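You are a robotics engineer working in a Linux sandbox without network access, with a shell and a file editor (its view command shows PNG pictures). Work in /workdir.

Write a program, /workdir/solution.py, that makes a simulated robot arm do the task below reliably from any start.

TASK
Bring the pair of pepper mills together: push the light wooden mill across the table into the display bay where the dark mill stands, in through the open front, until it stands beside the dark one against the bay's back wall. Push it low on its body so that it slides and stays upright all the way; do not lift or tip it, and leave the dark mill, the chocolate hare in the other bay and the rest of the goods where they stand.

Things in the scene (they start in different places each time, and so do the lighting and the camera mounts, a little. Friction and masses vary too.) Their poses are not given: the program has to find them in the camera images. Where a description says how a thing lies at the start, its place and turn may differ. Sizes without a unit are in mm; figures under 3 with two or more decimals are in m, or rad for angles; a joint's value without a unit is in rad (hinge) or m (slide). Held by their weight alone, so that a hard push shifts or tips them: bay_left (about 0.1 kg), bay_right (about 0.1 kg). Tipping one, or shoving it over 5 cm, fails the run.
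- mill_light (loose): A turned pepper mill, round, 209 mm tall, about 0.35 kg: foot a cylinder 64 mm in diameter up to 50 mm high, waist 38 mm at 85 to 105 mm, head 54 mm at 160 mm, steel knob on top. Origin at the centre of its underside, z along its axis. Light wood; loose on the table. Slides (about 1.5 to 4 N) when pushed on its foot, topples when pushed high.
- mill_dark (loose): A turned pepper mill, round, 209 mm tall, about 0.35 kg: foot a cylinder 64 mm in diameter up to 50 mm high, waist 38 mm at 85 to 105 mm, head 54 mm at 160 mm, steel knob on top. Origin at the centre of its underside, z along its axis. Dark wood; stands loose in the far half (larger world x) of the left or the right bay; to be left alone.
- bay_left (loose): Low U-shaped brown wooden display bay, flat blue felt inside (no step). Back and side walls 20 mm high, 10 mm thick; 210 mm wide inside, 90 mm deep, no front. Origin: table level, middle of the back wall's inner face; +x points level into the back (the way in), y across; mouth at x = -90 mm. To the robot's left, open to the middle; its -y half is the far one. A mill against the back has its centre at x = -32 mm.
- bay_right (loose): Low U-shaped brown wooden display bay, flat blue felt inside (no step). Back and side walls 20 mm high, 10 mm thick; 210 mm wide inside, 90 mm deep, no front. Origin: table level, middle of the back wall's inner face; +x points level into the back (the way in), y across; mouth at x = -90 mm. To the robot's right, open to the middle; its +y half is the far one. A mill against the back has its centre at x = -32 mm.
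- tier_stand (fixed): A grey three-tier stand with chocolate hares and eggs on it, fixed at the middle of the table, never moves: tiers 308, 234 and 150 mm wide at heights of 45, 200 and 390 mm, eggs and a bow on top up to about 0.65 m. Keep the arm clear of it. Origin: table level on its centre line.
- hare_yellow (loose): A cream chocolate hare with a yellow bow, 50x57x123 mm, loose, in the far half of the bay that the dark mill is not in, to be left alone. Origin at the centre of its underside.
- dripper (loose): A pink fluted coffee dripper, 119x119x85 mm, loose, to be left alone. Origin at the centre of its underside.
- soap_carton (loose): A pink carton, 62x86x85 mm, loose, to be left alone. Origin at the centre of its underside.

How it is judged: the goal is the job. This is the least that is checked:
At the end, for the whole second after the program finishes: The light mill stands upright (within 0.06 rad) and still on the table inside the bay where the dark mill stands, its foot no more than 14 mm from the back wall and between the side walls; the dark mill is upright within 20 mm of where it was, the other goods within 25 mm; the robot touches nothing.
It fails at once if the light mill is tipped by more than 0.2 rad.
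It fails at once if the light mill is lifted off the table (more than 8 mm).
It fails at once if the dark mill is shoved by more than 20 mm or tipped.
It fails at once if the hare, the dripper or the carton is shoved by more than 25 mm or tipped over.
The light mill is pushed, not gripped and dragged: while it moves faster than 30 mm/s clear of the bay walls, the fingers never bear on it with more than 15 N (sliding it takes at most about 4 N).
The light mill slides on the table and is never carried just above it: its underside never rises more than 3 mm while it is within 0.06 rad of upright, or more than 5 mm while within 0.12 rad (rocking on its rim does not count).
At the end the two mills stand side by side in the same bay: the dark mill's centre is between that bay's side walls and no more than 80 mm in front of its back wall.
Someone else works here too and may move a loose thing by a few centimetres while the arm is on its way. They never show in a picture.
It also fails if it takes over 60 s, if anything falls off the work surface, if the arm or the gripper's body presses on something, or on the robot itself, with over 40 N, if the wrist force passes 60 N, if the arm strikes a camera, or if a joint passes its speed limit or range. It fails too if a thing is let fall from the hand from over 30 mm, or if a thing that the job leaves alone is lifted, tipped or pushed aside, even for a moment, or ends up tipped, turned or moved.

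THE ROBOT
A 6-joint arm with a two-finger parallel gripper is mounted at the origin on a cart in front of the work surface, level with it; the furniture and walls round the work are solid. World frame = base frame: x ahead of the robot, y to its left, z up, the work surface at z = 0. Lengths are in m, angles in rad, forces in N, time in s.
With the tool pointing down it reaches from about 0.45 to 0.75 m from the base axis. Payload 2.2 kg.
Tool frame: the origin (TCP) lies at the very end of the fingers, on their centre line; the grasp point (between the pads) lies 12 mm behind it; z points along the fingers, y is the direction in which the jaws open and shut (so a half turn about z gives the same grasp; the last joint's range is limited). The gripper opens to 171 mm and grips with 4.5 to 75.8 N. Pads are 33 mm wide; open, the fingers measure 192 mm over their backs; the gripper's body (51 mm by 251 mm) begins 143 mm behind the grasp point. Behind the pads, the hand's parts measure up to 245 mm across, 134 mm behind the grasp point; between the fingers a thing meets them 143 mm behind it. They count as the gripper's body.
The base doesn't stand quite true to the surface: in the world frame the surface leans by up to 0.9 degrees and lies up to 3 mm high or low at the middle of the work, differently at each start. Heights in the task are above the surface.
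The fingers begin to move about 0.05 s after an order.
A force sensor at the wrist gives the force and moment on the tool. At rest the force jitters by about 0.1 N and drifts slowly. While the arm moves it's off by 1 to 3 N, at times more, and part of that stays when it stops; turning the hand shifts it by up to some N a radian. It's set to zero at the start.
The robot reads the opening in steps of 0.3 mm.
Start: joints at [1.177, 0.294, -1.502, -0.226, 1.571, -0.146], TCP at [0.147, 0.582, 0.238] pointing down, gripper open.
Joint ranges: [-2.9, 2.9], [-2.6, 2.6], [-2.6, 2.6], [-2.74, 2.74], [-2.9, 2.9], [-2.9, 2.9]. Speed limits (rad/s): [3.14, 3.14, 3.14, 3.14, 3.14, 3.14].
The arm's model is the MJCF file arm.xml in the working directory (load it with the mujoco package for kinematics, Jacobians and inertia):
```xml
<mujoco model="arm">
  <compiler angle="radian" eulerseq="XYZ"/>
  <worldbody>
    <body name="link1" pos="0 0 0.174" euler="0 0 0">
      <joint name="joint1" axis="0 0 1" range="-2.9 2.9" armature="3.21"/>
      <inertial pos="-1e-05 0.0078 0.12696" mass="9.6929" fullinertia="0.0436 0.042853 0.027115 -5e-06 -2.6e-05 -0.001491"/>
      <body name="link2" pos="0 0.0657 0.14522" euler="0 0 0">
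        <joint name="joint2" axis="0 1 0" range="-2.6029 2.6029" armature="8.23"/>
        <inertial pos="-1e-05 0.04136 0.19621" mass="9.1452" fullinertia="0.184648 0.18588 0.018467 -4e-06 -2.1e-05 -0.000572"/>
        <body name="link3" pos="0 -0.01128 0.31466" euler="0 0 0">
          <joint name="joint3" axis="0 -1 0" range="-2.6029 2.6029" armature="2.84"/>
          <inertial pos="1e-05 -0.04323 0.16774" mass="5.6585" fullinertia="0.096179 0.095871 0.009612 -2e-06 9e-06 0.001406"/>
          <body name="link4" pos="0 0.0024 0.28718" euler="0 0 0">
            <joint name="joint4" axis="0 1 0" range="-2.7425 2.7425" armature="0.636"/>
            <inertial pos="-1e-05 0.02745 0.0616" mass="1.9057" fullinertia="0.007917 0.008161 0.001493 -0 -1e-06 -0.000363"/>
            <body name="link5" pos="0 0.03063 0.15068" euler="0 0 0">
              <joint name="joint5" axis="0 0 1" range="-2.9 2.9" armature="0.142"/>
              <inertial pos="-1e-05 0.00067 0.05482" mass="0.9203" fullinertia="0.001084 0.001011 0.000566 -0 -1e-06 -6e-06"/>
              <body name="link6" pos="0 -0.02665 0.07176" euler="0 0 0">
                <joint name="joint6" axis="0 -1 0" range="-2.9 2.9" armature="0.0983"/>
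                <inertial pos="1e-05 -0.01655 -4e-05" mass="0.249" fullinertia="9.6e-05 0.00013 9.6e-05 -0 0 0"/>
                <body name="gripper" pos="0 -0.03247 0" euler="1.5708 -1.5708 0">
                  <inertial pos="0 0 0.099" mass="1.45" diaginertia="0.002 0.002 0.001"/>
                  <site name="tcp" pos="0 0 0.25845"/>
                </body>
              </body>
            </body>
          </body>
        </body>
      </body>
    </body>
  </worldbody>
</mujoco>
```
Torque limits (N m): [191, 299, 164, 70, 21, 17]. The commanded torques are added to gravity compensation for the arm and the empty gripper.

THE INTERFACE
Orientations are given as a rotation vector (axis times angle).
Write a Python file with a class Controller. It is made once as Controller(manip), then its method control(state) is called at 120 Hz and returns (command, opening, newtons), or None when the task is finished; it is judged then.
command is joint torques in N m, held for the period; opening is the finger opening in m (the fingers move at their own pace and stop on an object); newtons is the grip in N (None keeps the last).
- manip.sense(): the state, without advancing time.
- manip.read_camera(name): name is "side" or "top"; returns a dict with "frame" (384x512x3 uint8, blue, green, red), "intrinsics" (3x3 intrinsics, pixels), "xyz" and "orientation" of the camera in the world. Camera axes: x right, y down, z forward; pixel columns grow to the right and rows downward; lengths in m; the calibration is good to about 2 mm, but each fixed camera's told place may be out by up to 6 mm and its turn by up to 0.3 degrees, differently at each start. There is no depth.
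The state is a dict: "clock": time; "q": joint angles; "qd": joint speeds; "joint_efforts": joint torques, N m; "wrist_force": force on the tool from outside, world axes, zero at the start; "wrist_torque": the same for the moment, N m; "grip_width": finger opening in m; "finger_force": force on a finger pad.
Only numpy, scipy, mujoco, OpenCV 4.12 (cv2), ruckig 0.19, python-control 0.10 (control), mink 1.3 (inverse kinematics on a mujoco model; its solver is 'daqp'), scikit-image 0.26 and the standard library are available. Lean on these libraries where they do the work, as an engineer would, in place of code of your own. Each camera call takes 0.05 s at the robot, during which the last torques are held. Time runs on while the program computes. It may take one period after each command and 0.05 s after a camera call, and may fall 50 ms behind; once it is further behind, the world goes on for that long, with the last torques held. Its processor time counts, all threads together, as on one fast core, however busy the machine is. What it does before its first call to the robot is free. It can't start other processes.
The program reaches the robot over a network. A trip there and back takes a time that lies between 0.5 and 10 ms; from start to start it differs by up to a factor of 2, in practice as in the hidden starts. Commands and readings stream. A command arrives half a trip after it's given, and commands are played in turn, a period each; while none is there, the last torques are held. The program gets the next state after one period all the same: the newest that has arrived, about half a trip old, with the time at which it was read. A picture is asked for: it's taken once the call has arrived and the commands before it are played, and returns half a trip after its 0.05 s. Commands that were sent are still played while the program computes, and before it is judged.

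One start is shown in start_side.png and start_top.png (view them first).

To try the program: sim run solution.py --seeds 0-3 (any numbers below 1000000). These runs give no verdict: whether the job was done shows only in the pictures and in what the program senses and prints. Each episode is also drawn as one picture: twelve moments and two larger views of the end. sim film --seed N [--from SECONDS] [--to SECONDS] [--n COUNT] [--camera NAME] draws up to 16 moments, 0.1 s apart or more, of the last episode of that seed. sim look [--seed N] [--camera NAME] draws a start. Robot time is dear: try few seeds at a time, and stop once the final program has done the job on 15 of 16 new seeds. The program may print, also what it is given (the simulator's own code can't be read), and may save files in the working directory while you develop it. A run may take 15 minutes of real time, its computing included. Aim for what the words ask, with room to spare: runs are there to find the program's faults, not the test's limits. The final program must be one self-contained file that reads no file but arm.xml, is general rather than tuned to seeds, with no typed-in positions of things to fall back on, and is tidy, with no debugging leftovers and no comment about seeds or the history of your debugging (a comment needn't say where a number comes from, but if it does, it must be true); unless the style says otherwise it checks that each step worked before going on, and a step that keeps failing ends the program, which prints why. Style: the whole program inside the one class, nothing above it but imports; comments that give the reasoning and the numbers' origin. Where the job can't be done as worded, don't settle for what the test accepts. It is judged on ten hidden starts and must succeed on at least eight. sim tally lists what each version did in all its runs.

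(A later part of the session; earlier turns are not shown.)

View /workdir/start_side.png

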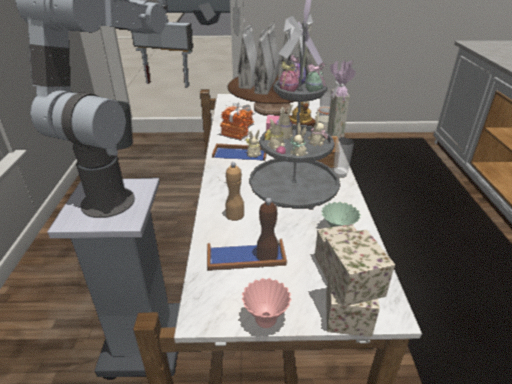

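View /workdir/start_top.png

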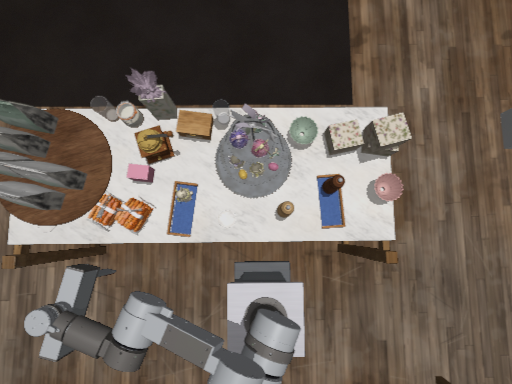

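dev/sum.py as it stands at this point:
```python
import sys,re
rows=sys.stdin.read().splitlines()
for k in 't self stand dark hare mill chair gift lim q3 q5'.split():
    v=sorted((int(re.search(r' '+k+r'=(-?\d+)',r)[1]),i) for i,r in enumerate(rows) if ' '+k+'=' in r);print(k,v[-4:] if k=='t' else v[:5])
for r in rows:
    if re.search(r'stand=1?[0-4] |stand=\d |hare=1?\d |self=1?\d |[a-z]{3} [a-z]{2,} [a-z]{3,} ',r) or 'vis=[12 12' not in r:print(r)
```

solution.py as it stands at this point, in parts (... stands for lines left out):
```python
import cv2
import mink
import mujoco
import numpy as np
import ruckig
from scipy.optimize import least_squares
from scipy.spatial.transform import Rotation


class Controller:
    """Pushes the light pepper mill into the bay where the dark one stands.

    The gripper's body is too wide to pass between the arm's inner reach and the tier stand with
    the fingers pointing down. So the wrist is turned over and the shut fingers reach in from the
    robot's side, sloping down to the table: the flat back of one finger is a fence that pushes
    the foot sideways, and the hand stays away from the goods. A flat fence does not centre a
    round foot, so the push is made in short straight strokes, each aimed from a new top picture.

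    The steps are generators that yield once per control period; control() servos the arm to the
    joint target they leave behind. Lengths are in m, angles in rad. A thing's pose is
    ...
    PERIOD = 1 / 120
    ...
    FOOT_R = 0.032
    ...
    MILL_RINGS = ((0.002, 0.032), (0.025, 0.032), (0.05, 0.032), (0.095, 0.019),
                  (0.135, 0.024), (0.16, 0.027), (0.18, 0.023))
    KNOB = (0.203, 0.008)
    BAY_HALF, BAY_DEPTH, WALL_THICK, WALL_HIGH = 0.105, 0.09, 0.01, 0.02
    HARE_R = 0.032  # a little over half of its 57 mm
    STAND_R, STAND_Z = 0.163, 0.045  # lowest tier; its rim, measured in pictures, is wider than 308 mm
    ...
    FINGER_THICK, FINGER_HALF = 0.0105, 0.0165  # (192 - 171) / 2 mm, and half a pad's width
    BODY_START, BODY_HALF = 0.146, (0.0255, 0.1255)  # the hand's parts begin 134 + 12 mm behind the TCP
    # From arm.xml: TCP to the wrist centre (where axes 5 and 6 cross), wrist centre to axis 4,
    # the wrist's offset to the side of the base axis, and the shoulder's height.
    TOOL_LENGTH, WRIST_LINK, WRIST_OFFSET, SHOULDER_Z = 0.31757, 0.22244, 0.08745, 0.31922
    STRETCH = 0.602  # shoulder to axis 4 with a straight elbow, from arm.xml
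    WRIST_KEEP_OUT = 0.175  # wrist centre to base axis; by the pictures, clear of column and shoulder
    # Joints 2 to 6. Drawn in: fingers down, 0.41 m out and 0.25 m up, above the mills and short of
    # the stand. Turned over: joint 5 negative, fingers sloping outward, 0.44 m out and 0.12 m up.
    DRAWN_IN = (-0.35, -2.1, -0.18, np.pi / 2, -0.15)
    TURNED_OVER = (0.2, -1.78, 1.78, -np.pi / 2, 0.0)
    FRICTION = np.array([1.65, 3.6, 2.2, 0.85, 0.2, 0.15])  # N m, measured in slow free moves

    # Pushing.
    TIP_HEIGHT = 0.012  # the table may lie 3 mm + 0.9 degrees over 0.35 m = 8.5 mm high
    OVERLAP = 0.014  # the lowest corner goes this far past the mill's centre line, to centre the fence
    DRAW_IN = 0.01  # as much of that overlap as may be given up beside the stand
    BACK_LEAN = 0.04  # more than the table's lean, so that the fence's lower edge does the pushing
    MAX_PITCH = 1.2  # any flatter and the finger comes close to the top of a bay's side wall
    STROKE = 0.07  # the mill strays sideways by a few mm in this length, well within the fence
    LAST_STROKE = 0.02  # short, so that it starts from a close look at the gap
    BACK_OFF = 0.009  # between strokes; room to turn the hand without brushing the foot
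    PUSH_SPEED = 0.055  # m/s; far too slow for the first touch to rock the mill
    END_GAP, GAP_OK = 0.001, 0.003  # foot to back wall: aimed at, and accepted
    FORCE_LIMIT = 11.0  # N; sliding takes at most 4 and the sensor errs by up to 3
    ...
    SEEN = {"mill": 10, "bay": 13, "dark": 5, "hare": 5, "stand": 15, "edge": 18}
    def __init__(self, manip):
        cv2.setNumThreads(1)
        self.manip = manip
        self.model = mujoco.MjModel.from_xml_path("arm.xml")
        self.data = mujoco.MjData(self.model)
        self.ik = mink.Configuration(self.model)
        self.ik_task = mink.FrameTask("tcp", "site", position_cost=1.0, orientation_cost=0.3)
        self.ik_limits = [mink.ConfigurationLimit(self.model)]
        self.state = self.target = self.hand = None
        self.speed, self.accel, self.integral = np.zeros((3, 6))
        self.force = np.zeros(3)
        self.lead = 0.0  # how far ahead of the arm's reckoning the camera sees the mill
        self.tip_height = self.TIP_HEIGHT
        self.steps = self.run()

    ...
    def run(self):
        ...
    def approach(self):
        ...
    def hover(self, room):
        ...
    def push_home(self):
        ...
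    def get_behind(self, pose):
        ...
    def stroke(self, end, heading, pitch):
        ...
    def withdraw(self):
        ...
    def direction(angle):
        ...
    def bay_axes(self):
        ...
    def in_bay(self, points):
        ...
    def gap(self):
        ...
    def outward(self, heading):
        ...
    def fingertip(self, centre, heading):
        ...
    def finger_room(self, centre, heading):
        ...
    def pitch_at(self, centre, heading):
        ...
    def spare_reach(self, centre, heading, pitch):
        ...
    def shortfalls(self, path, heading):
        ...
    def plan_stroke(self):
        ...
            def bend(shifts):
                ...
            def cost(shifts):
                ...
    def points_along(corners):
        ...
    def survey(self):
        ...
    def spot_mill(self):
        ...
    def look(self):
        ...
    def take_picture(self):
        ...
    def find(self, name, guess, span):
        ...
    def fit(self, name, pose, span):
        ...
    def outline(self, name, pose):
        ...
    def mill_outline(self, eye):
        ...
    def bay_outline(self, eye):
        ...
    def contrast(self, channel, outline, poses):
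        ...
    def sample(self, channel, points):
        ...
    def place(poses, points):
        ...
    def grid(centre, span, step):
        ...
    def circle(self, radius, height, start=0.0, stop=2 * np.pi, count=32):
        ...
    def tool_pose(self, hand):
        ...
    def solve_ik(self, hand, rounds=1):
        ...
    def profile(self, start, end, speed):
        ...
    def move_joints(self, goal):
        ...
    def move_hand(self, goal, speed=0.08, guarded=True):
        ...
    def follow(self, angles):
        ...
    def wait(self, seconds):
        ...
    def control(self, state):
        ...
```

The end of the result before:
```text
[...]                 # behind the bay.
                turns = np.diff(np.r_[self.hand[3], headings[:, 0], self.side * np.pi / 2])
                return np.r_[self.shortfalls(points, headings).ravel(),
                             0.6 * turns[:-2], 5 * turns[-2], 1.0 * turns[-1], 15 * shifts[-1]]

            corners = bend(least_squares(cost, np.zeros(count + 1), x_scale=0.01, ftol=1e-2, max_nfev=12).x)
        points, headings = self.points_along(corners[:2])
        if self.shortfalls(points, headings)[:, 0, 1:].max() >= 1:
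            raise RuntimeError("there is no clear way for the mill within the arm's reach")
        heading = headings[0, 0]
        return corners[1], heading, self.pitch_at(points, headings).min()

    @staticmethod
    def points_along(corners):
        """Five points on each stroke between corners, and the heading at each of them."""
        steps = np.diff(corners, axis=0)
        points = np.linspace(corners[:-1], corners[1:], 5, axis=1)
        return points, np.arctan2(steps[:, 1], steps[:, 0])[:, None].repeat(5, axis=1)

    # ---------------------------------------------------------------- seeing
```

```bash
cd /workdir; python - <<'E'
import mujoco,numpy as np
m=mujoco.MjModel.from_xml_path('/workdir/arm.xml');d=mujoco.MjData(m)
d.qpos[:]=(0,-0.38,-2.0,-0.05,np.pi/2,-.15);mujoco.mj_forward(m,d);print(d.site_xpos,np.hypot(*d.site_xpos[0,:2]))
s=open('solution.py').read()
def rep(a,b):
    global s
    assert s.count(a)==1,a
    s=s.replace(a,b)
rep("(-0.35, -2.1, -0.18, np.pi / 2, -0.15)","(-0.38, -2.0, -0.05, np.pi / 2, -0.15)")
rep("0.41 m out and 0.25 m up","0.40 m out and 0.28 m up")
rep("0.44 m out and 0.12 m up","0.46 m out and 0.15 m up")
rep('''The gripper's body is too wide to pass between the arm's inner reach and the tier stand with
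    the fingers pointing down. So''','''With the fingers pointing down, the gripper's wide body has almost no room between the arm's
    inner reach and the stand. So''')
rep('''        self.speed, self.accel, self.integral''','''        self.eye = self.lens = self.maps = None  # the latest picture
        self.side = None  # +1 if the dark mill's bay is the left one, -1 if the right
        self.mill = self.dark = self.hare = self.bay = self.other_bay = self.stand = self.edge = None
        self.speed, self.accel, self.integral''')
open('solution.py','w').write(s)
E
export OMP_NUM_THREADS=1; python dev/kin.py | python dev/sum.py; sed -n '302,$p' solution.py
```

```text
[[0.39281128 0.08745094 0.27991624]] 0.40242809162049026
t [(30, 9), (30, 13), (32, 4), (33, 12)]
self [(39, 15), (40, 0), (43, 5), (44, 9), (44, 14)]
stand [(25, 1), (27, 12), (28, 0), (30, 7), (32, 4)]
dark [(32, 16), (35, 10), (36, 8), (39, 7), (39, 11)]
hare [(26, 12), (52, 7), (61, 13), (69, 3), (84, 10)]
mill [(38, 14), (41, 15), (44, 10), (55, 4), (58, 8)]
chair [(56, 16), (60, 3), (70, 9), (74, 15), (86, 11)]
gift [(22, 15), (48, 11), (71, 0), (85, 4), (87, 12)]
lim [(139, 9), (161, 2), (172, 12), (183, 3), (193, 5)]
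q3 [(670, 9), (680, 16), (694, 3), (764, 2), (957, 15)]
q5 [(380, 9), (402, 2), (414, 12), (424, 3), (435, 5)]
    # ---------------------------------------------------------------- seeing

    def survey(self):
        """Finds everything in the first picture, in which the arm is off the table."""
        yield from self.take_picture()
        # The felts are the bluest bay-sized patches to the left and right in front of the robot.
        cells = self.grid((0.55, 0, 0), (0.3, 0.6, 0), (0.005, 0.005, 1))
        blue = cv2.blur(np.maximum(-self.sample("warm", cells.reshape(241, 121, 3)), 0), (41, 17)).ravel()
        bays, far_half, paleness = {}, {}, {}
        for side in (1, -1):
            x, y, _ = cells[np.where(side * cells[:, 1] > 0, blue, 0).argmax()]
            guess = (x, y + side * self.BAY_DEPTH / 2, side * np.pi / 2)
            bays[side] = yield from self.find("bay", guess, (0.06, 0.025, 0.48))
            far_half[side] = self.place(bays[side], [(-self.BAY_DEPTH / 2, -side * self.BAY_HALF / 2, 0)])[0, 0]
            patch = self.place(far_half[side], np.vstack([self.circle(r, 0.06)[0] for r in (0.007, 0.014)]))
            # The cream hare is both brighter and yellower than the dark mill, in shade and in glare.
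            paleness[side] = (self.sample("grey", patch) + 2 * self.sample("yellow", patch)).mean()
        if abs(paleness[1] - paleness[-1]) < 20:
            raise RuntimeError("the dark mill cannot be told from the hare")
        self.side = min(paleness, key=paleness.get)
        self.bay, self.other_bay = bays[self.side], bays[-self.side]
        self.dark = yield from self.find("dark", far_half[self.side], (0.04, 0.04, 0))
        self.hare = yield from self.find("hare", far_half[-self.side], (0.04, 0.04, 0))
        # The stand is between the bays; the table's edge is between it and the robot.
        middle = np.r_[(self.bay[:2] + self.other_bay[:2]) / 2, 0]
        self.stand = yield from self.find("stand", middle, (0.3, 0.2, 0))
        self.edge = yield from self.find("edge", middle * (0.6, 1, 0), (0.4 * middle[0], 0, 0.06))
        self.mill = yield from self.find("mill", self.spot_mill(), (0.015, 0.015, 0))

    def spot_mill(self):
        """The best wood-coloured disc on the free table between the bays' mouths."""
        near, far = self.edge[0] + self.FOOT_R, self.stand[0]
        right, left = sorted((self.bay[1], self.other_bay[1]))
        poses = self.grid(((near + far) / 2, (left + right) / 2, 0),
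                          ((far - near) / 2, (left - right) / 2 - self.BAY_DEPTH - 0.02, 0), (0.006, 0.006, 1))
        poses = poses[np.linalg.norm((poses - self.stand)[:, :2], axis=1) > self.STAND_R + 0.02]
        return poses[self.contrast("warm", self.circle(self.FOOT_R, 0.08, count=16), poses).argmax()]

    def look(self):
        """Finds the light mill again, and follows the bay, the dark mill and the hare if they were moved."""
        yield from self.take_picture()
        for name, span in (("bay", (0.05, 0.05, 0.18)), ("dark", (0.045, 0.045, 0)), ("hare", (0.045, 0.045, 0))):
            _, before = yield from self.fit(name, getattr(self, name), (0, 0, 0))
            pose, now = yield from self.fit(name, getattr(self, name), span)
            # The hand hides part of them, so the old pose stands unless the new is clearly better.
            if now > max(self.SEEN[name], 1.1 * before + 2):
                setattr(self, name, pose)
        pose, score = yield from self.fit("mill", self.mill, (0.055, 0.075, 0))
        if score < self.SEEN["mill"]:
            pose = yield from self.find("mill", self.spot_mill(), (0.015, 0.015, 0))
        self.mill = pose

    def take_picture(self):
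        """Reads the top camera at rest and splits the picture into brightness and colour maps.
        Colour differences keep their sign under both shadow and glare."""
        yield from self.wait(0.1)
        shot = self.manip.read_camera("top")
        self.eye = np.asarray(shot["xyz"], float)
        self.lens = np.asarray(shot["intrinsics"]) @ Rotation.from_rotvec(shot["orientation"]).as_matrix().T
        # The brightest twelfth of the picture is the white table: scale it to a neutral 200.
        pixels = shot["frame"][::4, ::4].reshape(-1, 3)
        brightness = pixels.sum(axis=1)
        white = np.median(pixels[brightness >= np.percentile(brightness, 92)], axis=0)
        blue, green, red = cv2.split(shot["frame"] * (200 / white).astype(np.float32))
        self.maps = {"grey": (red + green + blue) / 3, "warm": red - blue,
                     "red": red - green, "yellow": green - blue}
        yield

    def find(self, name, guess, span):
        pose, score = yield from self.fit(name, guess, span)
        if score < self.SEEN[name]:
            raise RuntimeError(f"the outline of '{name}' was not found in the top picture")
        return pose

    def fit(self, name, pose, span):
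        """Slides a thing's outline over the picture, within span of pose, on ever finer grids (down
        to 0.3 mm). Returns the pose with the most contrast across the outline, and that contrast."""
        step, span = np.array([0.005, 0.005, 0.06]), np.array(span, float)
        for _ in range(5 if span.any() else 1):
            poses = self.grid(pose, span, step)
            channel, outline = self.outline(name, pose)
            scores = []
            for first in range(0, len(poses), 250):  # in parts, so that the servo keeps running
                scores.extend(self.contrast(channel, outline, poses[first:first + 250]))
                yield
            pose = poses[np.argmax(scores)]
            span, step = step * (span > 0), step / 2
        return pose, max(scores)

    def outline(self, name, pose):
        """The map a thing shows best in, and its edges as seen from the camera: points in the
        thing's frame, and level normals that point to where the map is lower."""
        eye = np.r_[self.direction(pose[2] + np.array([0, np.pi / 2])) @ (self.eye[:2] - pose[:2]), self.eye[2]]
        if name == "bay":
            return "warm", self.bay_outline(eye)
        if name == "stand":  # the near half of the rim; the upper tiers hide the rest
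            points, normals = self.circle(self.STAND_R, self.STAND_Z, np.pi / 2, 1.5 * np.pi, 64)
            return "grey", (points, -normals)
        if name == "hare":  # round enough from above
            return "yellow", self.circle(0.026, 0.05)
        if name == "edge":  # white table against dark floor
            return "grey", (np.linspace((0, -0.25, 0), (0, 0.25, 0), 40), np.tile((-1, 0), (40, 1)))
        return "warm" if name == "mill" else "red", self.mill_outline(eye)

    def mill_outline(self, eye):
        """The parts of a mill's rings that no other ring covers, and the grey knob within the wood."""
        points, normals = map(np.vstack, zip(*(self.circle(r, z) for z, r in self.MILL_RINGS)))
        outside = np.ones(len(points), bool)
        for z, r in self.MILL_RINGS:
            crossing = eye + (points - eye) * (z - eye[2]) / (points[:, 2:] - eye[2])
            outside &= np.hypot(crossing[:, 0], crossing[:, 1]) > 0.99 * r
        knob, knob_normals = self.circle(self.KNOB[1], self.KNOB[0], count=12)
        return np.vstack([points[outside], knob]), np.vstack([normals[outside], -knob_normals])

    def bay_outline(self, eye):
        """Both sides of the three brown walls, and the felt's edge at the mouth."""
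        inner, outer, mouth = self.BAY_HALF, self.BAY_HALF + self.WALL_THICK, -self.BAY_DEPTH
        edges = [((self.WALL_THICK, -outer), (self.WALL_THICK, outer), (1, 0), self.WALL_HIGH),
                 ((0, -inner), (0, inner), (-1, 0), self.WALL_HIGH),
                 ((mouth, -inner), (mouth, inner), (1, 0), 0)]
        for sign in (-1, 1):
            edges += [((mouth, sign * outer), (self.WALL_THICK, sign * outer), (0, sign), self.WALL_HIGH),
                      ((mouth, sign * inner), (0, sign * inner), (0, -sign), self.WALL_HIGH)]
        points, normals = [], []
        for first, last, normal, height in edges:
            line = np.linspace(first, last, round(np.hypot(*np.subtract(last, first)) / 0.007))[1:-1]
            # A face turned to the camera shows down to the table, one turned away only its top edge.
            facing = (eye[:2] - first) @ normal > 0
            points.append(np.c_[line, np.full(len(line), 0 if facing else height)])
            normals.append(np.tile(normal, (len(line), 1)))
        return np.vstack(points), np.vstack(normals)

    def contrast(self, channel, outline, poses):
        """Mean drop across the outline for each pose, taken 3 mm (under a pixel) to either side.
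        It saturates, so that one strong stray edge cannot outvote the rest."""
        points, normals = outline
        shift = np.c_[0.003 * normals, np.zeros(len(points))]
        drop = (self.sample(channel, self.place(poses, points - shift))
                - self.sample(channel, self.place(poses, points + shift)))
        return (60 * np.tanh(drop / 60)).mean(axis=1)

    def sample(self, channel, points):
        pixels = ((points - self.eye) @ self.lens.T).astype(np.float32)
        return cv2.remap(self.maps[channel], pixels[..., :2] / pixels[..., 2:], None,
                         cv2.INTER_CUBIC, borderMode=cv2.BORDER_REPLICATE)

    @staticmethod
    def place(poses, points):
        """World positions of points given in a thing's frame, one row for each of its poses."""
        poses = np.atleast_2d(poses)
        cos, sin = np.cos(poses[:, 2:]), np.sin(poses[:, 2:])
        x, y, z = np.transpose(points)
        return np.stack(np.broadcast_arrays(poses[:, :1] + cos * x - sin * y,
                                            poses[:, 1:2] + sin * x + cos * y, z), axis=-1)

    @staticmethod
    def grid(centre, span, step):
        axes = [c + d * np.arange(-round(s / d), round(s / d) + 1) for c, s, d in zip(centre, span, step)]
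        return np.stack(np.meshgrid(*axes), axis=-1).reshape(-1, 3)

    def circle(self, radius, height, start=0.0, stop=2 * np.pi, count=32):
        normals = self.direction(np.linspace(start, stop, count, endpoint=False))
        return np.c_[radius * normals, np.full(count, height)], normals

    # ---------------------------------------------------------------- moving

    def tool_pose(self, hand):
        """The TCP's frame for a hand pose."""
        x, y, lift, heading, pitch = hand
        forward, outward = np.r_[self.direction(heading), 0], np.r_[self.outward(heading), 0]
        along = np.sin(pitch) * outward - (0, 0, np.cos(pitch))
        upward = np.cos(pitch) * outward + (0, 0, np.sin(pitch))
        face = np.cos(self.BACK_LEAN) * forward + np.sin(self.BACK_LEAN) * upward
        upward = np.cos(self.BACK_LEAN) * upward - np.sin(self.BACK_LEAN) * forward
        corner = np.array([x, y, self.tip_height + lift]) - self.FOOT_R * forward + self.OVERLAP * outward
        jaws = self.side * face  # of the two equal turns of the hand, the one near joint 6's middle
        rotation = mink.SO3.from_matrix(np.c_[np.cross(jaws, along), jaws, along])
        return mink.SE3.from_rotation_and_translation(
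            rotation, corner + self.FINGER_HALF * upward - self.FINGER_THICK * face)

    def solve_ik(self, hand, rounds=1):
        """Joint angles for a hand pose, on the same branch as the present target."""
        self.ik.update(self.target)
        self.ik_task.set_target(self.tool_pose(hand))
        for _ in range(rounds):
            step = mink.solve_ik(self.ik, [self.ik_task], 1.0, "daqp", damping=1e-7, limits=self.ik_limits)
            self.ik.integrate_inplace(step / max(1, np.abs(step).max() / 0.15), 1.0)
        if np.abs(self.ik_task.compute_error(self.ik)).max() > 0.002:
            raise RuntimeError("the hand cannot reach where it has to go")
        return self.ik.q

    def profile(self, start, end, speed):
        """Points, a period apart, of a straight jerk-limited move from rest to rest."""
        request, trajectory = ruckig.InputParameter(len(start)), ruckig.Trajectory(len(start))
        request.current_position, request.target_position = list(start), list(end)
        request.max_velocity, request.max_acceleration = list(speed), list(3 * speed)
        request.max_jerk = list(25 * speed)
        request.synchronization = ruckig.Synchronization.Phase
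        ruckig.Ruckig(len(start)).calculate(request, trajectory)
        for moment in np.arange(0, trajectory.duration, self.PERIOD) + self.PERIOD:
            yield np.array(trajectory.at_time(min(moment, trajectory.duration))[0])

    def move_joints(self, goal):
        at_rest = self.force.copy()
        for angles in self.profile(self.target, goal, np.array([0.8, 0.8, 0.8, 1.1, 1.2, 1.2])):
            yield from self.follow(angles)
            # Fast turns of the hand upset the sensor more than a push does, hence the wider limit.
            if np.linalg.norm(self.force - at_rest) > 2 * self.FORCE_LIMIT:
                raise RuntimeError("the hand met something on its way to the mill")

    def move_hand(self, goal, speed=0.08, guarded=True):
        """Moves straight to a hand pose. Stops and returns False if the wrist feels an obstacle."""
        at_rest = self.force.copy()
        for hand in self.profile(self.hand, goal, np.array([speed, speed, speed, 0.4, 0.4])):
            self.hand = hand
            yield from self.follow(self.solve_ik(hand))
            felt = self.force - at_rest
            if guarded and np.linalg.norm(felt) > self.FORCE_LIMIT:
                if felt[2] > 0.7 * self.FORCE_LIMIT:  # pressed from below: the table is higher than thought
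                    self.tip_height += 0.003
                yield from self.wait(0.1)
                return False
        return True

    def follow(self, angles):
        """Makes angles the target for one period."""
        speed = (angles - self.target) / self.PERIOD
        self.target, self.speed, self.accel = angles, speed, (speed - self.speed) / self.PERIOD
        yield
        # The wrist sensor cannot feel the arm itself being held up; a lag well beyond friction's can.
        if np.abs(self.target - self.state["q"]).max() > 0.05:
            raise RuntimeError("the arm does not follow its path")

    def wait(self, seconds):
        self.speed, self.accel = np.zeros((2, 6))
        for _ in range(round(seconds / self.PERIOD)):
            yield

    def control(self, state):
        """Advances the job by one period and returns computed-torque PID towards the target."""
        self.state = state
        if self.target is None:
            self.target = np.array(state["q"])
        self.force += 0.25 * (state["wrist_force"] - self.force)  # smoothed over about 30 ms
        if next(self.steps, "finished") == "finished":
            return None
        self.data.qpos[:] = state["q"]
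        mujoco.mj_forward(self.model, self.data)
        error = self.target - state["q"]
        self.integral = np.clip(self.integral + error * self.PERIOD, -0.01, 0.01)
        rate = 15.0  # rad/s; low enough for about 20 ms of delay in the loop
        wanted = (self.accel + 1.6 * rate * (self.speed - state["qd"])
                  + rate ** 2 * error + 0.2 * rate ** 3 * self.integral)
        torque = np.zeros(6)
        mujoco.mj_mulM(self.model, self.data, torque, wanted)
        # Friction is fed forward a little short, so that it cannot drive the joint on its own.
        torque += 0.85 * self.FRICTION * np.tanh(self.speed / 0.005)
        return torque, 0.0, 15.0
```

```bash
cd /workdir; sim run solution.py --seeds 2000-2007 | grep -v 'printed:'
```

```text
seed 2000: ran (37.83 s)
  peaks (forces smoothed over 0.04 s; joint_speed as a share of its limit): {'wrist_N': 1.95, 'joint_speed': 0.39}; upsets: ['mill_light was moved 18 mm at 4.2 s']
    Done: the light mill stands 2 mm from the back wall.
seed 2001: ran (29.66 s)
  peaks (forces smoothed over 0.04 s; joint_speed as a share of its limit): {'wrist_N': 2.36, 'joint_speed': 0.39}
    Done: the light mill stands 2 mm from the back wall.
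seed 2002: ran (39.77 s)
  peaks (forces smoothed over 0.04 s; joint_speed as a share of its limit): {'wrist_N': 2.36, 'joint_speed': 0.39}
    Done: the light mill stands 3 mm from the back wall.
seed 2003: ran (39.28 s)
  peaks (forces smoothed over 0.04 s; joint_speed as a share of its limit): {'wrist_N': 1.79, 'joint_speed': 0.39}
    Done: the light mill stands 2 mm from the back wall.
seed 2004: ran (39.37 s)
  peaks (forces smoothed over 0.04 s; joint_speed as a share of its limit): {'wrist_N': 2.22, 'joint_speed': 0.39}; upsets: ['mill_light was moved 35 mm at 7.2 s']
    Done: the light mill stands 1 mm from the back wall.
seed 2005: ran (36.05 s)
  peaks (forces smoothed over 0.04 s; joint_speed as a share of its limit): {'wrist_N': 2.78, 'joint_speed': 0.39}; upsets: ['mill_light was moved 27 mm at 9.9 s']
    Done: the light mill stands 3 mm from the back wall.
seed 2006: ran (36.04 s)
  peaks (forces smoothed over 0.04 s; joint_speed as a share of its limit): {'wrist_N': 1.82, 'joint_speed': 0.39}; upsets: ['mill_light was moved 24 mm at 7.5 s']
    Done: the light mill stands 2 mm from the back wall.
seed 2007: ran (30.12 s)
  peaks (forces smoothed over 0.04 s; joint_speed as a share of its limit): {'wrist_N': 1.75, 'joint_speed': 0.39}; upsets: ['mill_light was moved 34 mm at 7.6 s']
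    Done: the light mill stands 3 mm from the back wall.
seed 2000 drawn, picture: /workdir/pics/film_33_2000.png
seed 2001 drawn, picture: /workdir/pics/film_33_2001.png
seed 2002 drawn, picture: /workdir/pics/film_33_2002.png
seed 2003 drawn, picture: /workdir/pics/film_33_2003.png
seed 2004 drawn, picture: /workdir/pics/film_33_2004.png
seed 2005 drawn, picture: /workdir/pics/film_33_2005.png
seed 2006 drawn, picture: /workdir/pics/film_33_2006.png
seed 2007 drawn, picture: /workdir/pics/film_33_2007.png
8 run
```

```bash
cd /workdir; sim run solution.py --seeds 2008-2015 | grep -v 'printed:'; python - <<'E'
import cv2,glob,numpy as np
T=[]
for k in range(2000,2016):
    a=cv2.imread(glob.glob(f'/workdir/pics/film_*_{k}.png')[-1])
    t=cv2.resize(a[830:990,160:480],None,fx=1.5,fy=1.5,interpolation=cv2.INTER_CUBIC)
    s0=cv2.resize(a[55:205,100:200],(160,240),interpolation=cv2.INTER_CUBIC);s1=cv2.resize(a[785:1085,800:1000],(160,240),interpolation=cv2.INTER_AREA)
    im=np.hstack([t,s0,s1]);cv2.putText(im,str(k),(2,16),0,.6,(0,0,255),2);T.append(im)
cv2.imwrite('/workdir/pics/g.png',np.vstack([np.hstack(T[i:i+2]) for i in range(0,16,2)]))
E
sim film --seed 2004 --from 12.5 --to 16 --n 16 --camera side
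```

View /workdir/pics/g.png

```text
seed 2008: ran (33.95 s)
  peaks (forces smoothed over 0.04 s; joint_speed as a share of its limit): {'wrist_N': 1.73, 'joint_speed': 0.42}
    Done: the light mill stands 2 mm from the back wall.
seed 2009: ran (33.17 s, 0.05 s of it while the program computed)
  peaks (forces smoothed over 0.04 s; joint_speed as a share of its limit): {'wrist_N': 2.27, 'joint_speed': 0.39}; upsets: ['mill_light was moved 31 mm at 9.9 s']
    Done: the light mill stands 3 mm from the back wall.
seed 2010: ran (36.09 s)
  peaks (forces smoothed over 0.04 s; joint_speed as a share of its limit): {'wrist_N': 2.53, 'joint_speed': 0.39}
    Done: the light mill stands 2 mm from the back wall.
seed 2011: ran (40.98 s)
  peaks (forces smoothed over 0.04 s; joint_speed as a share of its limit): {'wrist_N': 2.24, 'joint_speed': 0.39}; upsets: ['mill_light was moved 30 mm at 10.0 s']
    Done: the light mill stands 3 mm from the back wall.
seed 2012: ran (42.41 s)
  peaks (forces smoothed over 0.04 s; joint_speed as a share of its limit): {'wrist_N': 1.8, 'joint_speed': 0.39}
    Done: the light mill stands 2 mm from the back wall.
seed 2013: ran (37.16 s)
  peaks (forces smoothed over 0.04 s; joint_speed as a share of its limit): {'wrist_N': 1.77, 'joint_speed': 0.39}; upsets: ['mill_light was moved 24 mm at 9.8 s']
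    Done: the light mill stands 1 mm from the back wall.
seed 2014: ran (26.91 s)
  peaks (forces smoothed over 0.04 s; joint_speed as a share of its limit): {'wrist_N': 1.74, 'joint_speed': 0.39}; upsets: ['mill_light was moved 28 mm at 7.8 s']
    Done: the light mill stands 4 mm from the back wall.
seed 2015: ran (36.01 s)
  peaks (forces smoothed over 0.04 s; joint_speed as a share of its limit): {'wrist_N': 2.15, 'joint_speed': 0.39}; upsets: ['mill_light was moved 31 mm at 7.4 s']
    Done: the light mill stands 3 mm from the back wall.
seed 2008 drawn, picture: /workdir/pics/film_41_2008.png
seed 2009 drawn, picture: /workdir/pics/film_41_2009.png
seed 2010 drawn, picture: /workdir/pics/film_41_2010.png
seed 2011 drawn, picture: /workdir/pics/film_41_2011.png
seed 2012 drawn, picture: /workdir/pics/film_41_2012.png
seed 2013 drawn, picture: /workdir/pics/film_41_2013.png
seed 2014 drawn, picture: /workdir/pics/film_41_2014.png
seed 2015 drawn, picture: /workdir/pics/film_41_2015.png
8 run
picture: /workdir/pics/part_0_2004.png
```

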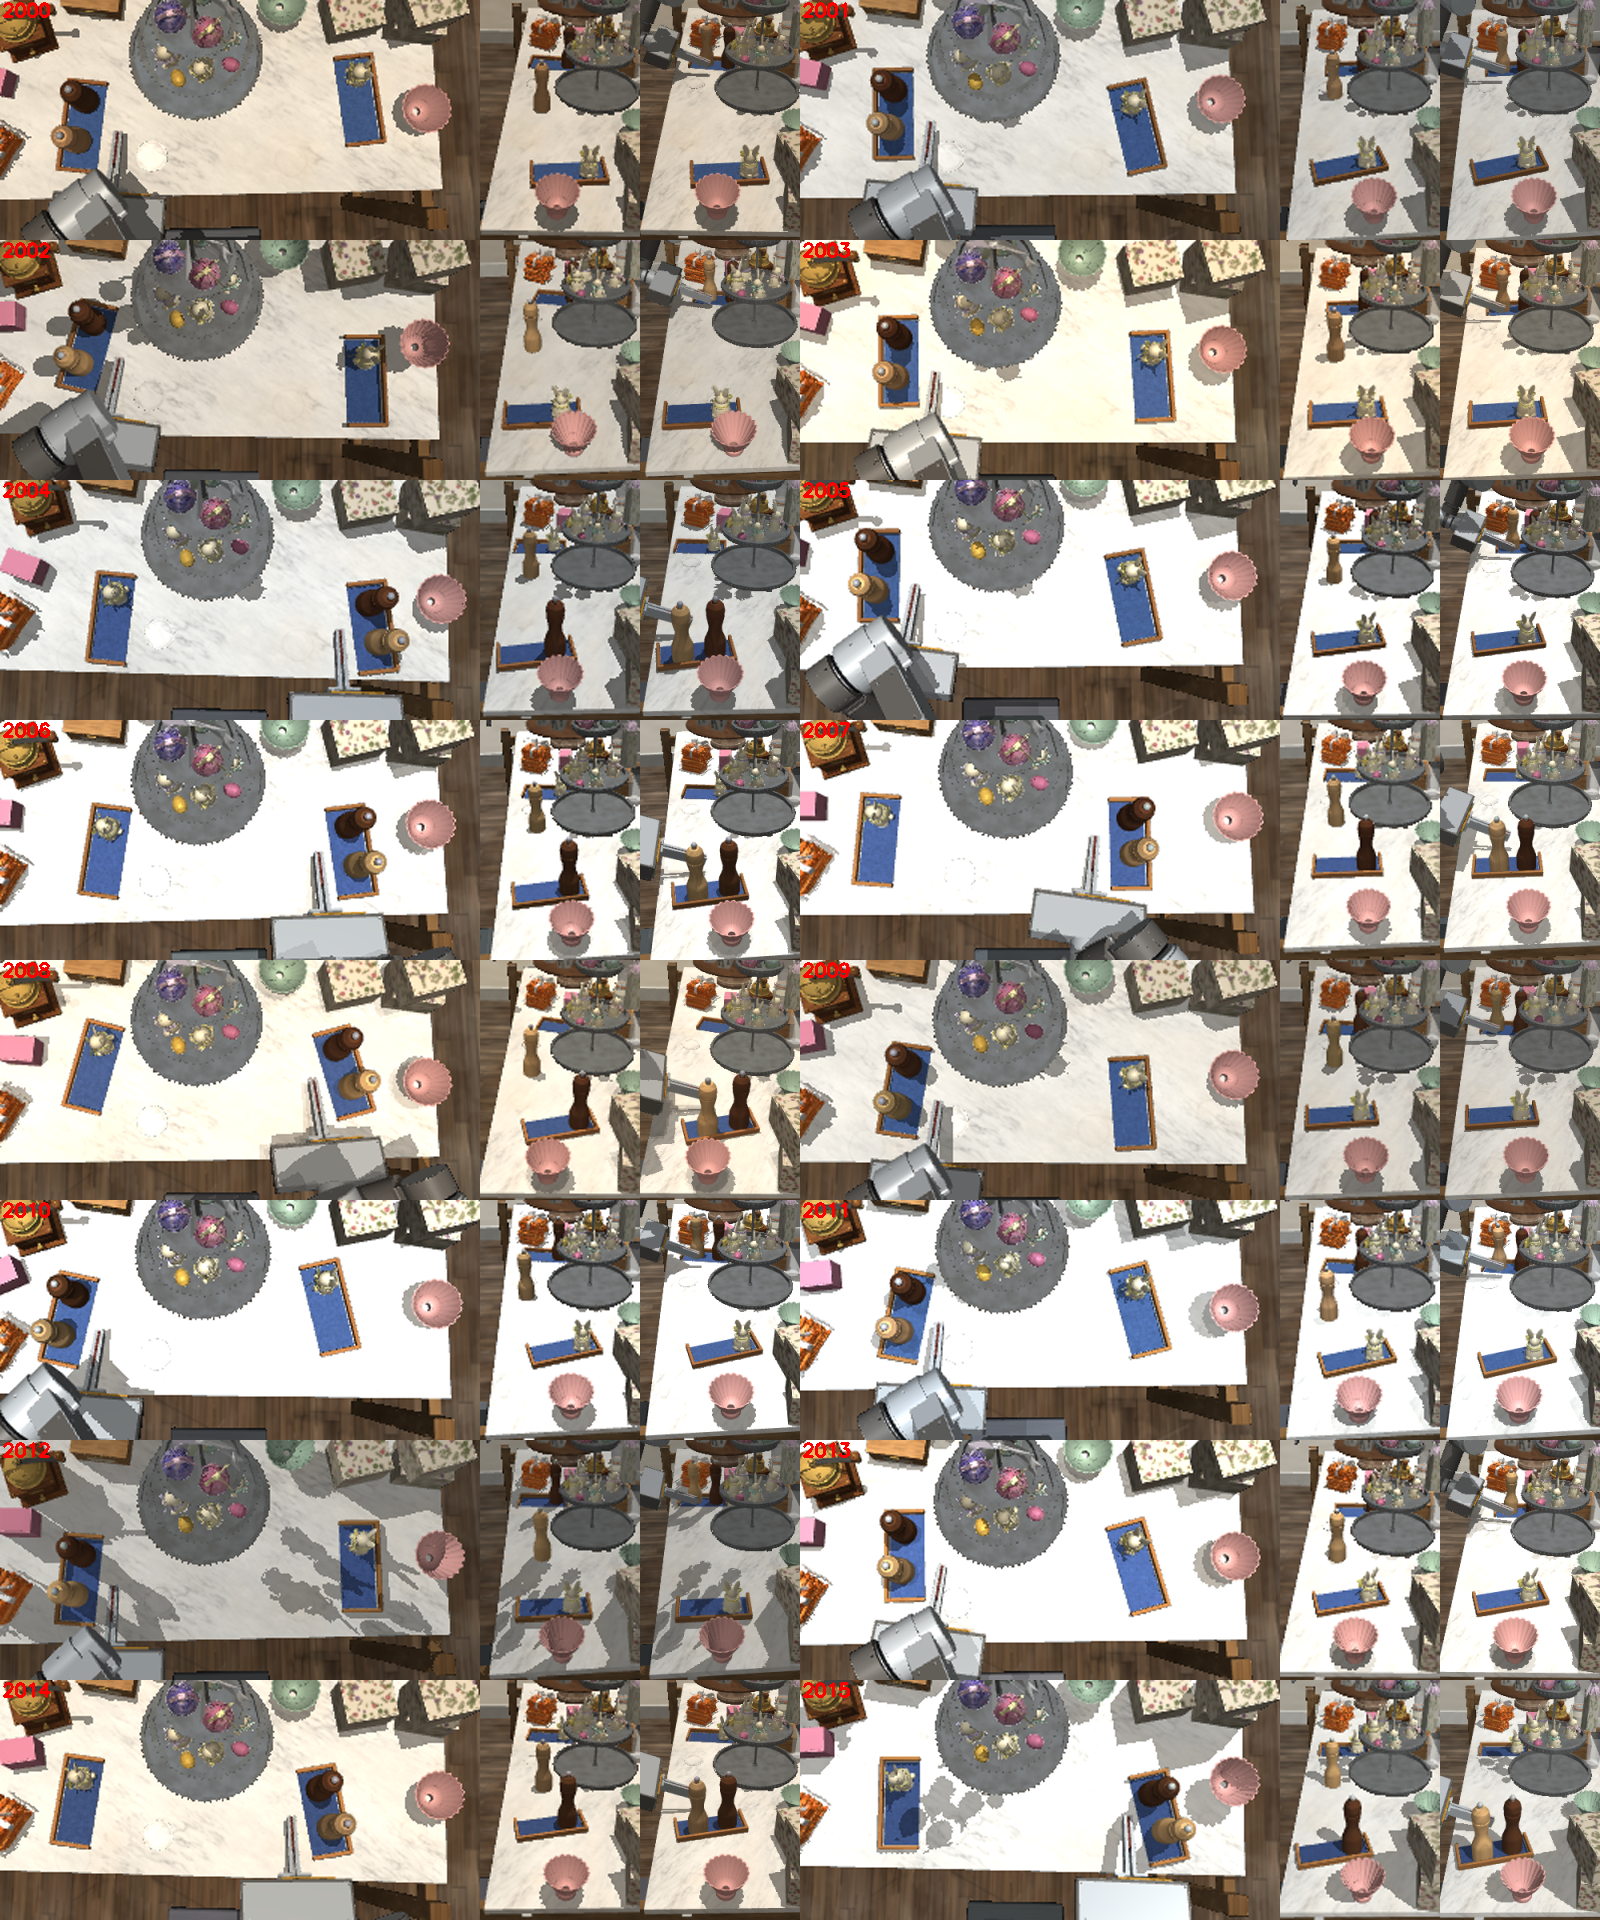

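View /workdir/pics/part_0_2004.png

```bash
cd /workdir; sim tally; grep -n -i -E 'dbg|seed' solution.py; head -9 solution.py
```

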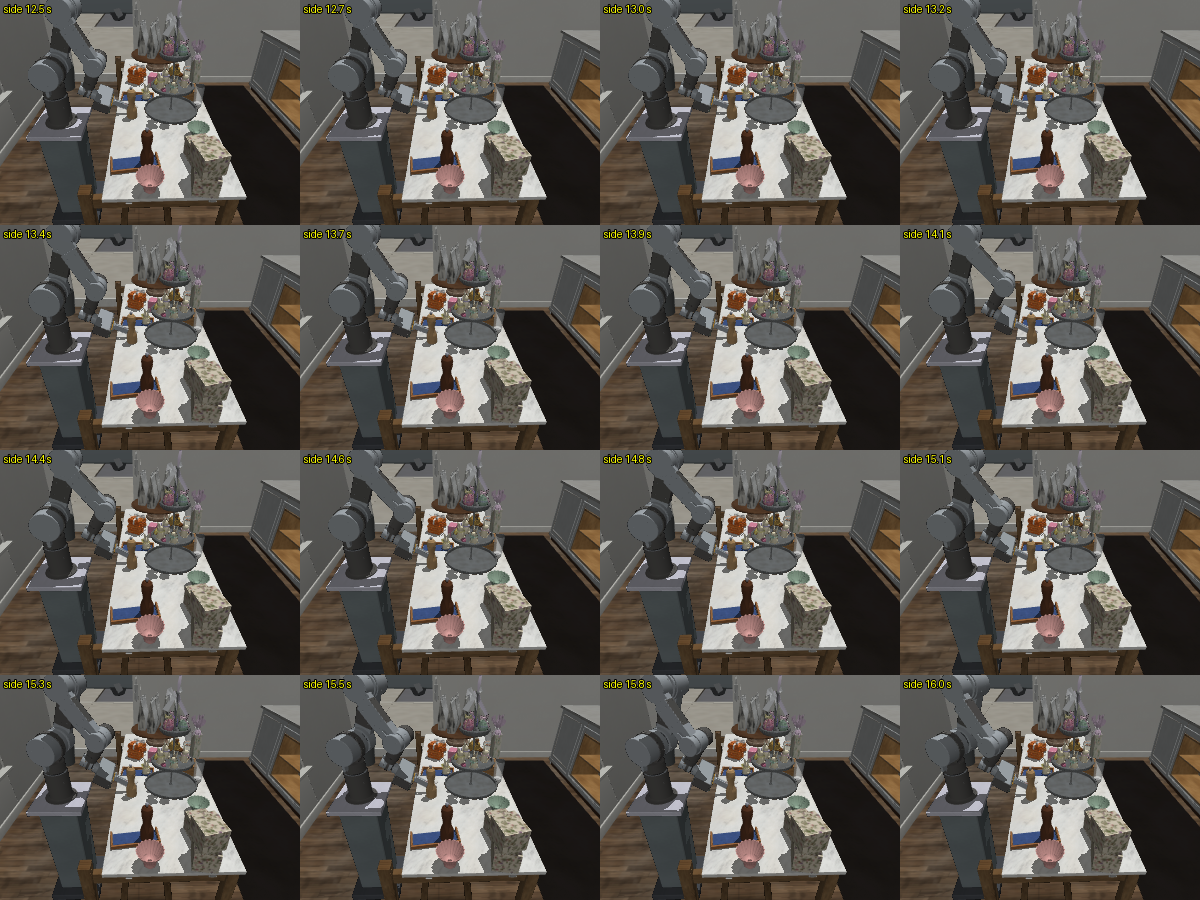

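```text
version 1, dev/grab.py: 4 runs, on seeds 0-3; peak wrist force 3 N, highest fall 0 mm, largest shift of a thing to be left alone 0 mm
version 2, dev/grab.py: 12 runs, on seeds 4-15; peak wrist force 3 N, highest fall 0 mm, largest shift of a thing to be left alone 0 mm
version 3, dev/probe.py: 1 runs, on seeds 20; peak wrist force 2 N, highest fall 0 mm, largest shift of a thing to be left alone 0 mm
version 4, solution.py: 2 runs, on seeds 0-1; peak wrist force 3 N, highest fall 0 mm, largest shift of a thing to be left alone 0 mm
version 5, dev/cal.py: 2 runs, on seeds 2-3; peak wrist force 3 N, highest fall 0 mm, largest shift of a thing to be left alone 0 mm
version 6, solution.py: 4 runs, on seeds 100-103; peak wrist force 2 N, highest fall 0 mm, largest shift of a thing to be left alone 0 mm
version 7, solution.py as it stands: 16 runs, on seeds 2000-2015; peak wrist force 3 N, highest fall 0 mm, largest shift of a thing to be left alone 0 mm
import cv2
import mink
import mujoco
import numpy as np
import ruckig
from scipy.optimize import least_squares
from scipy.spatial.transform import Rotation
```

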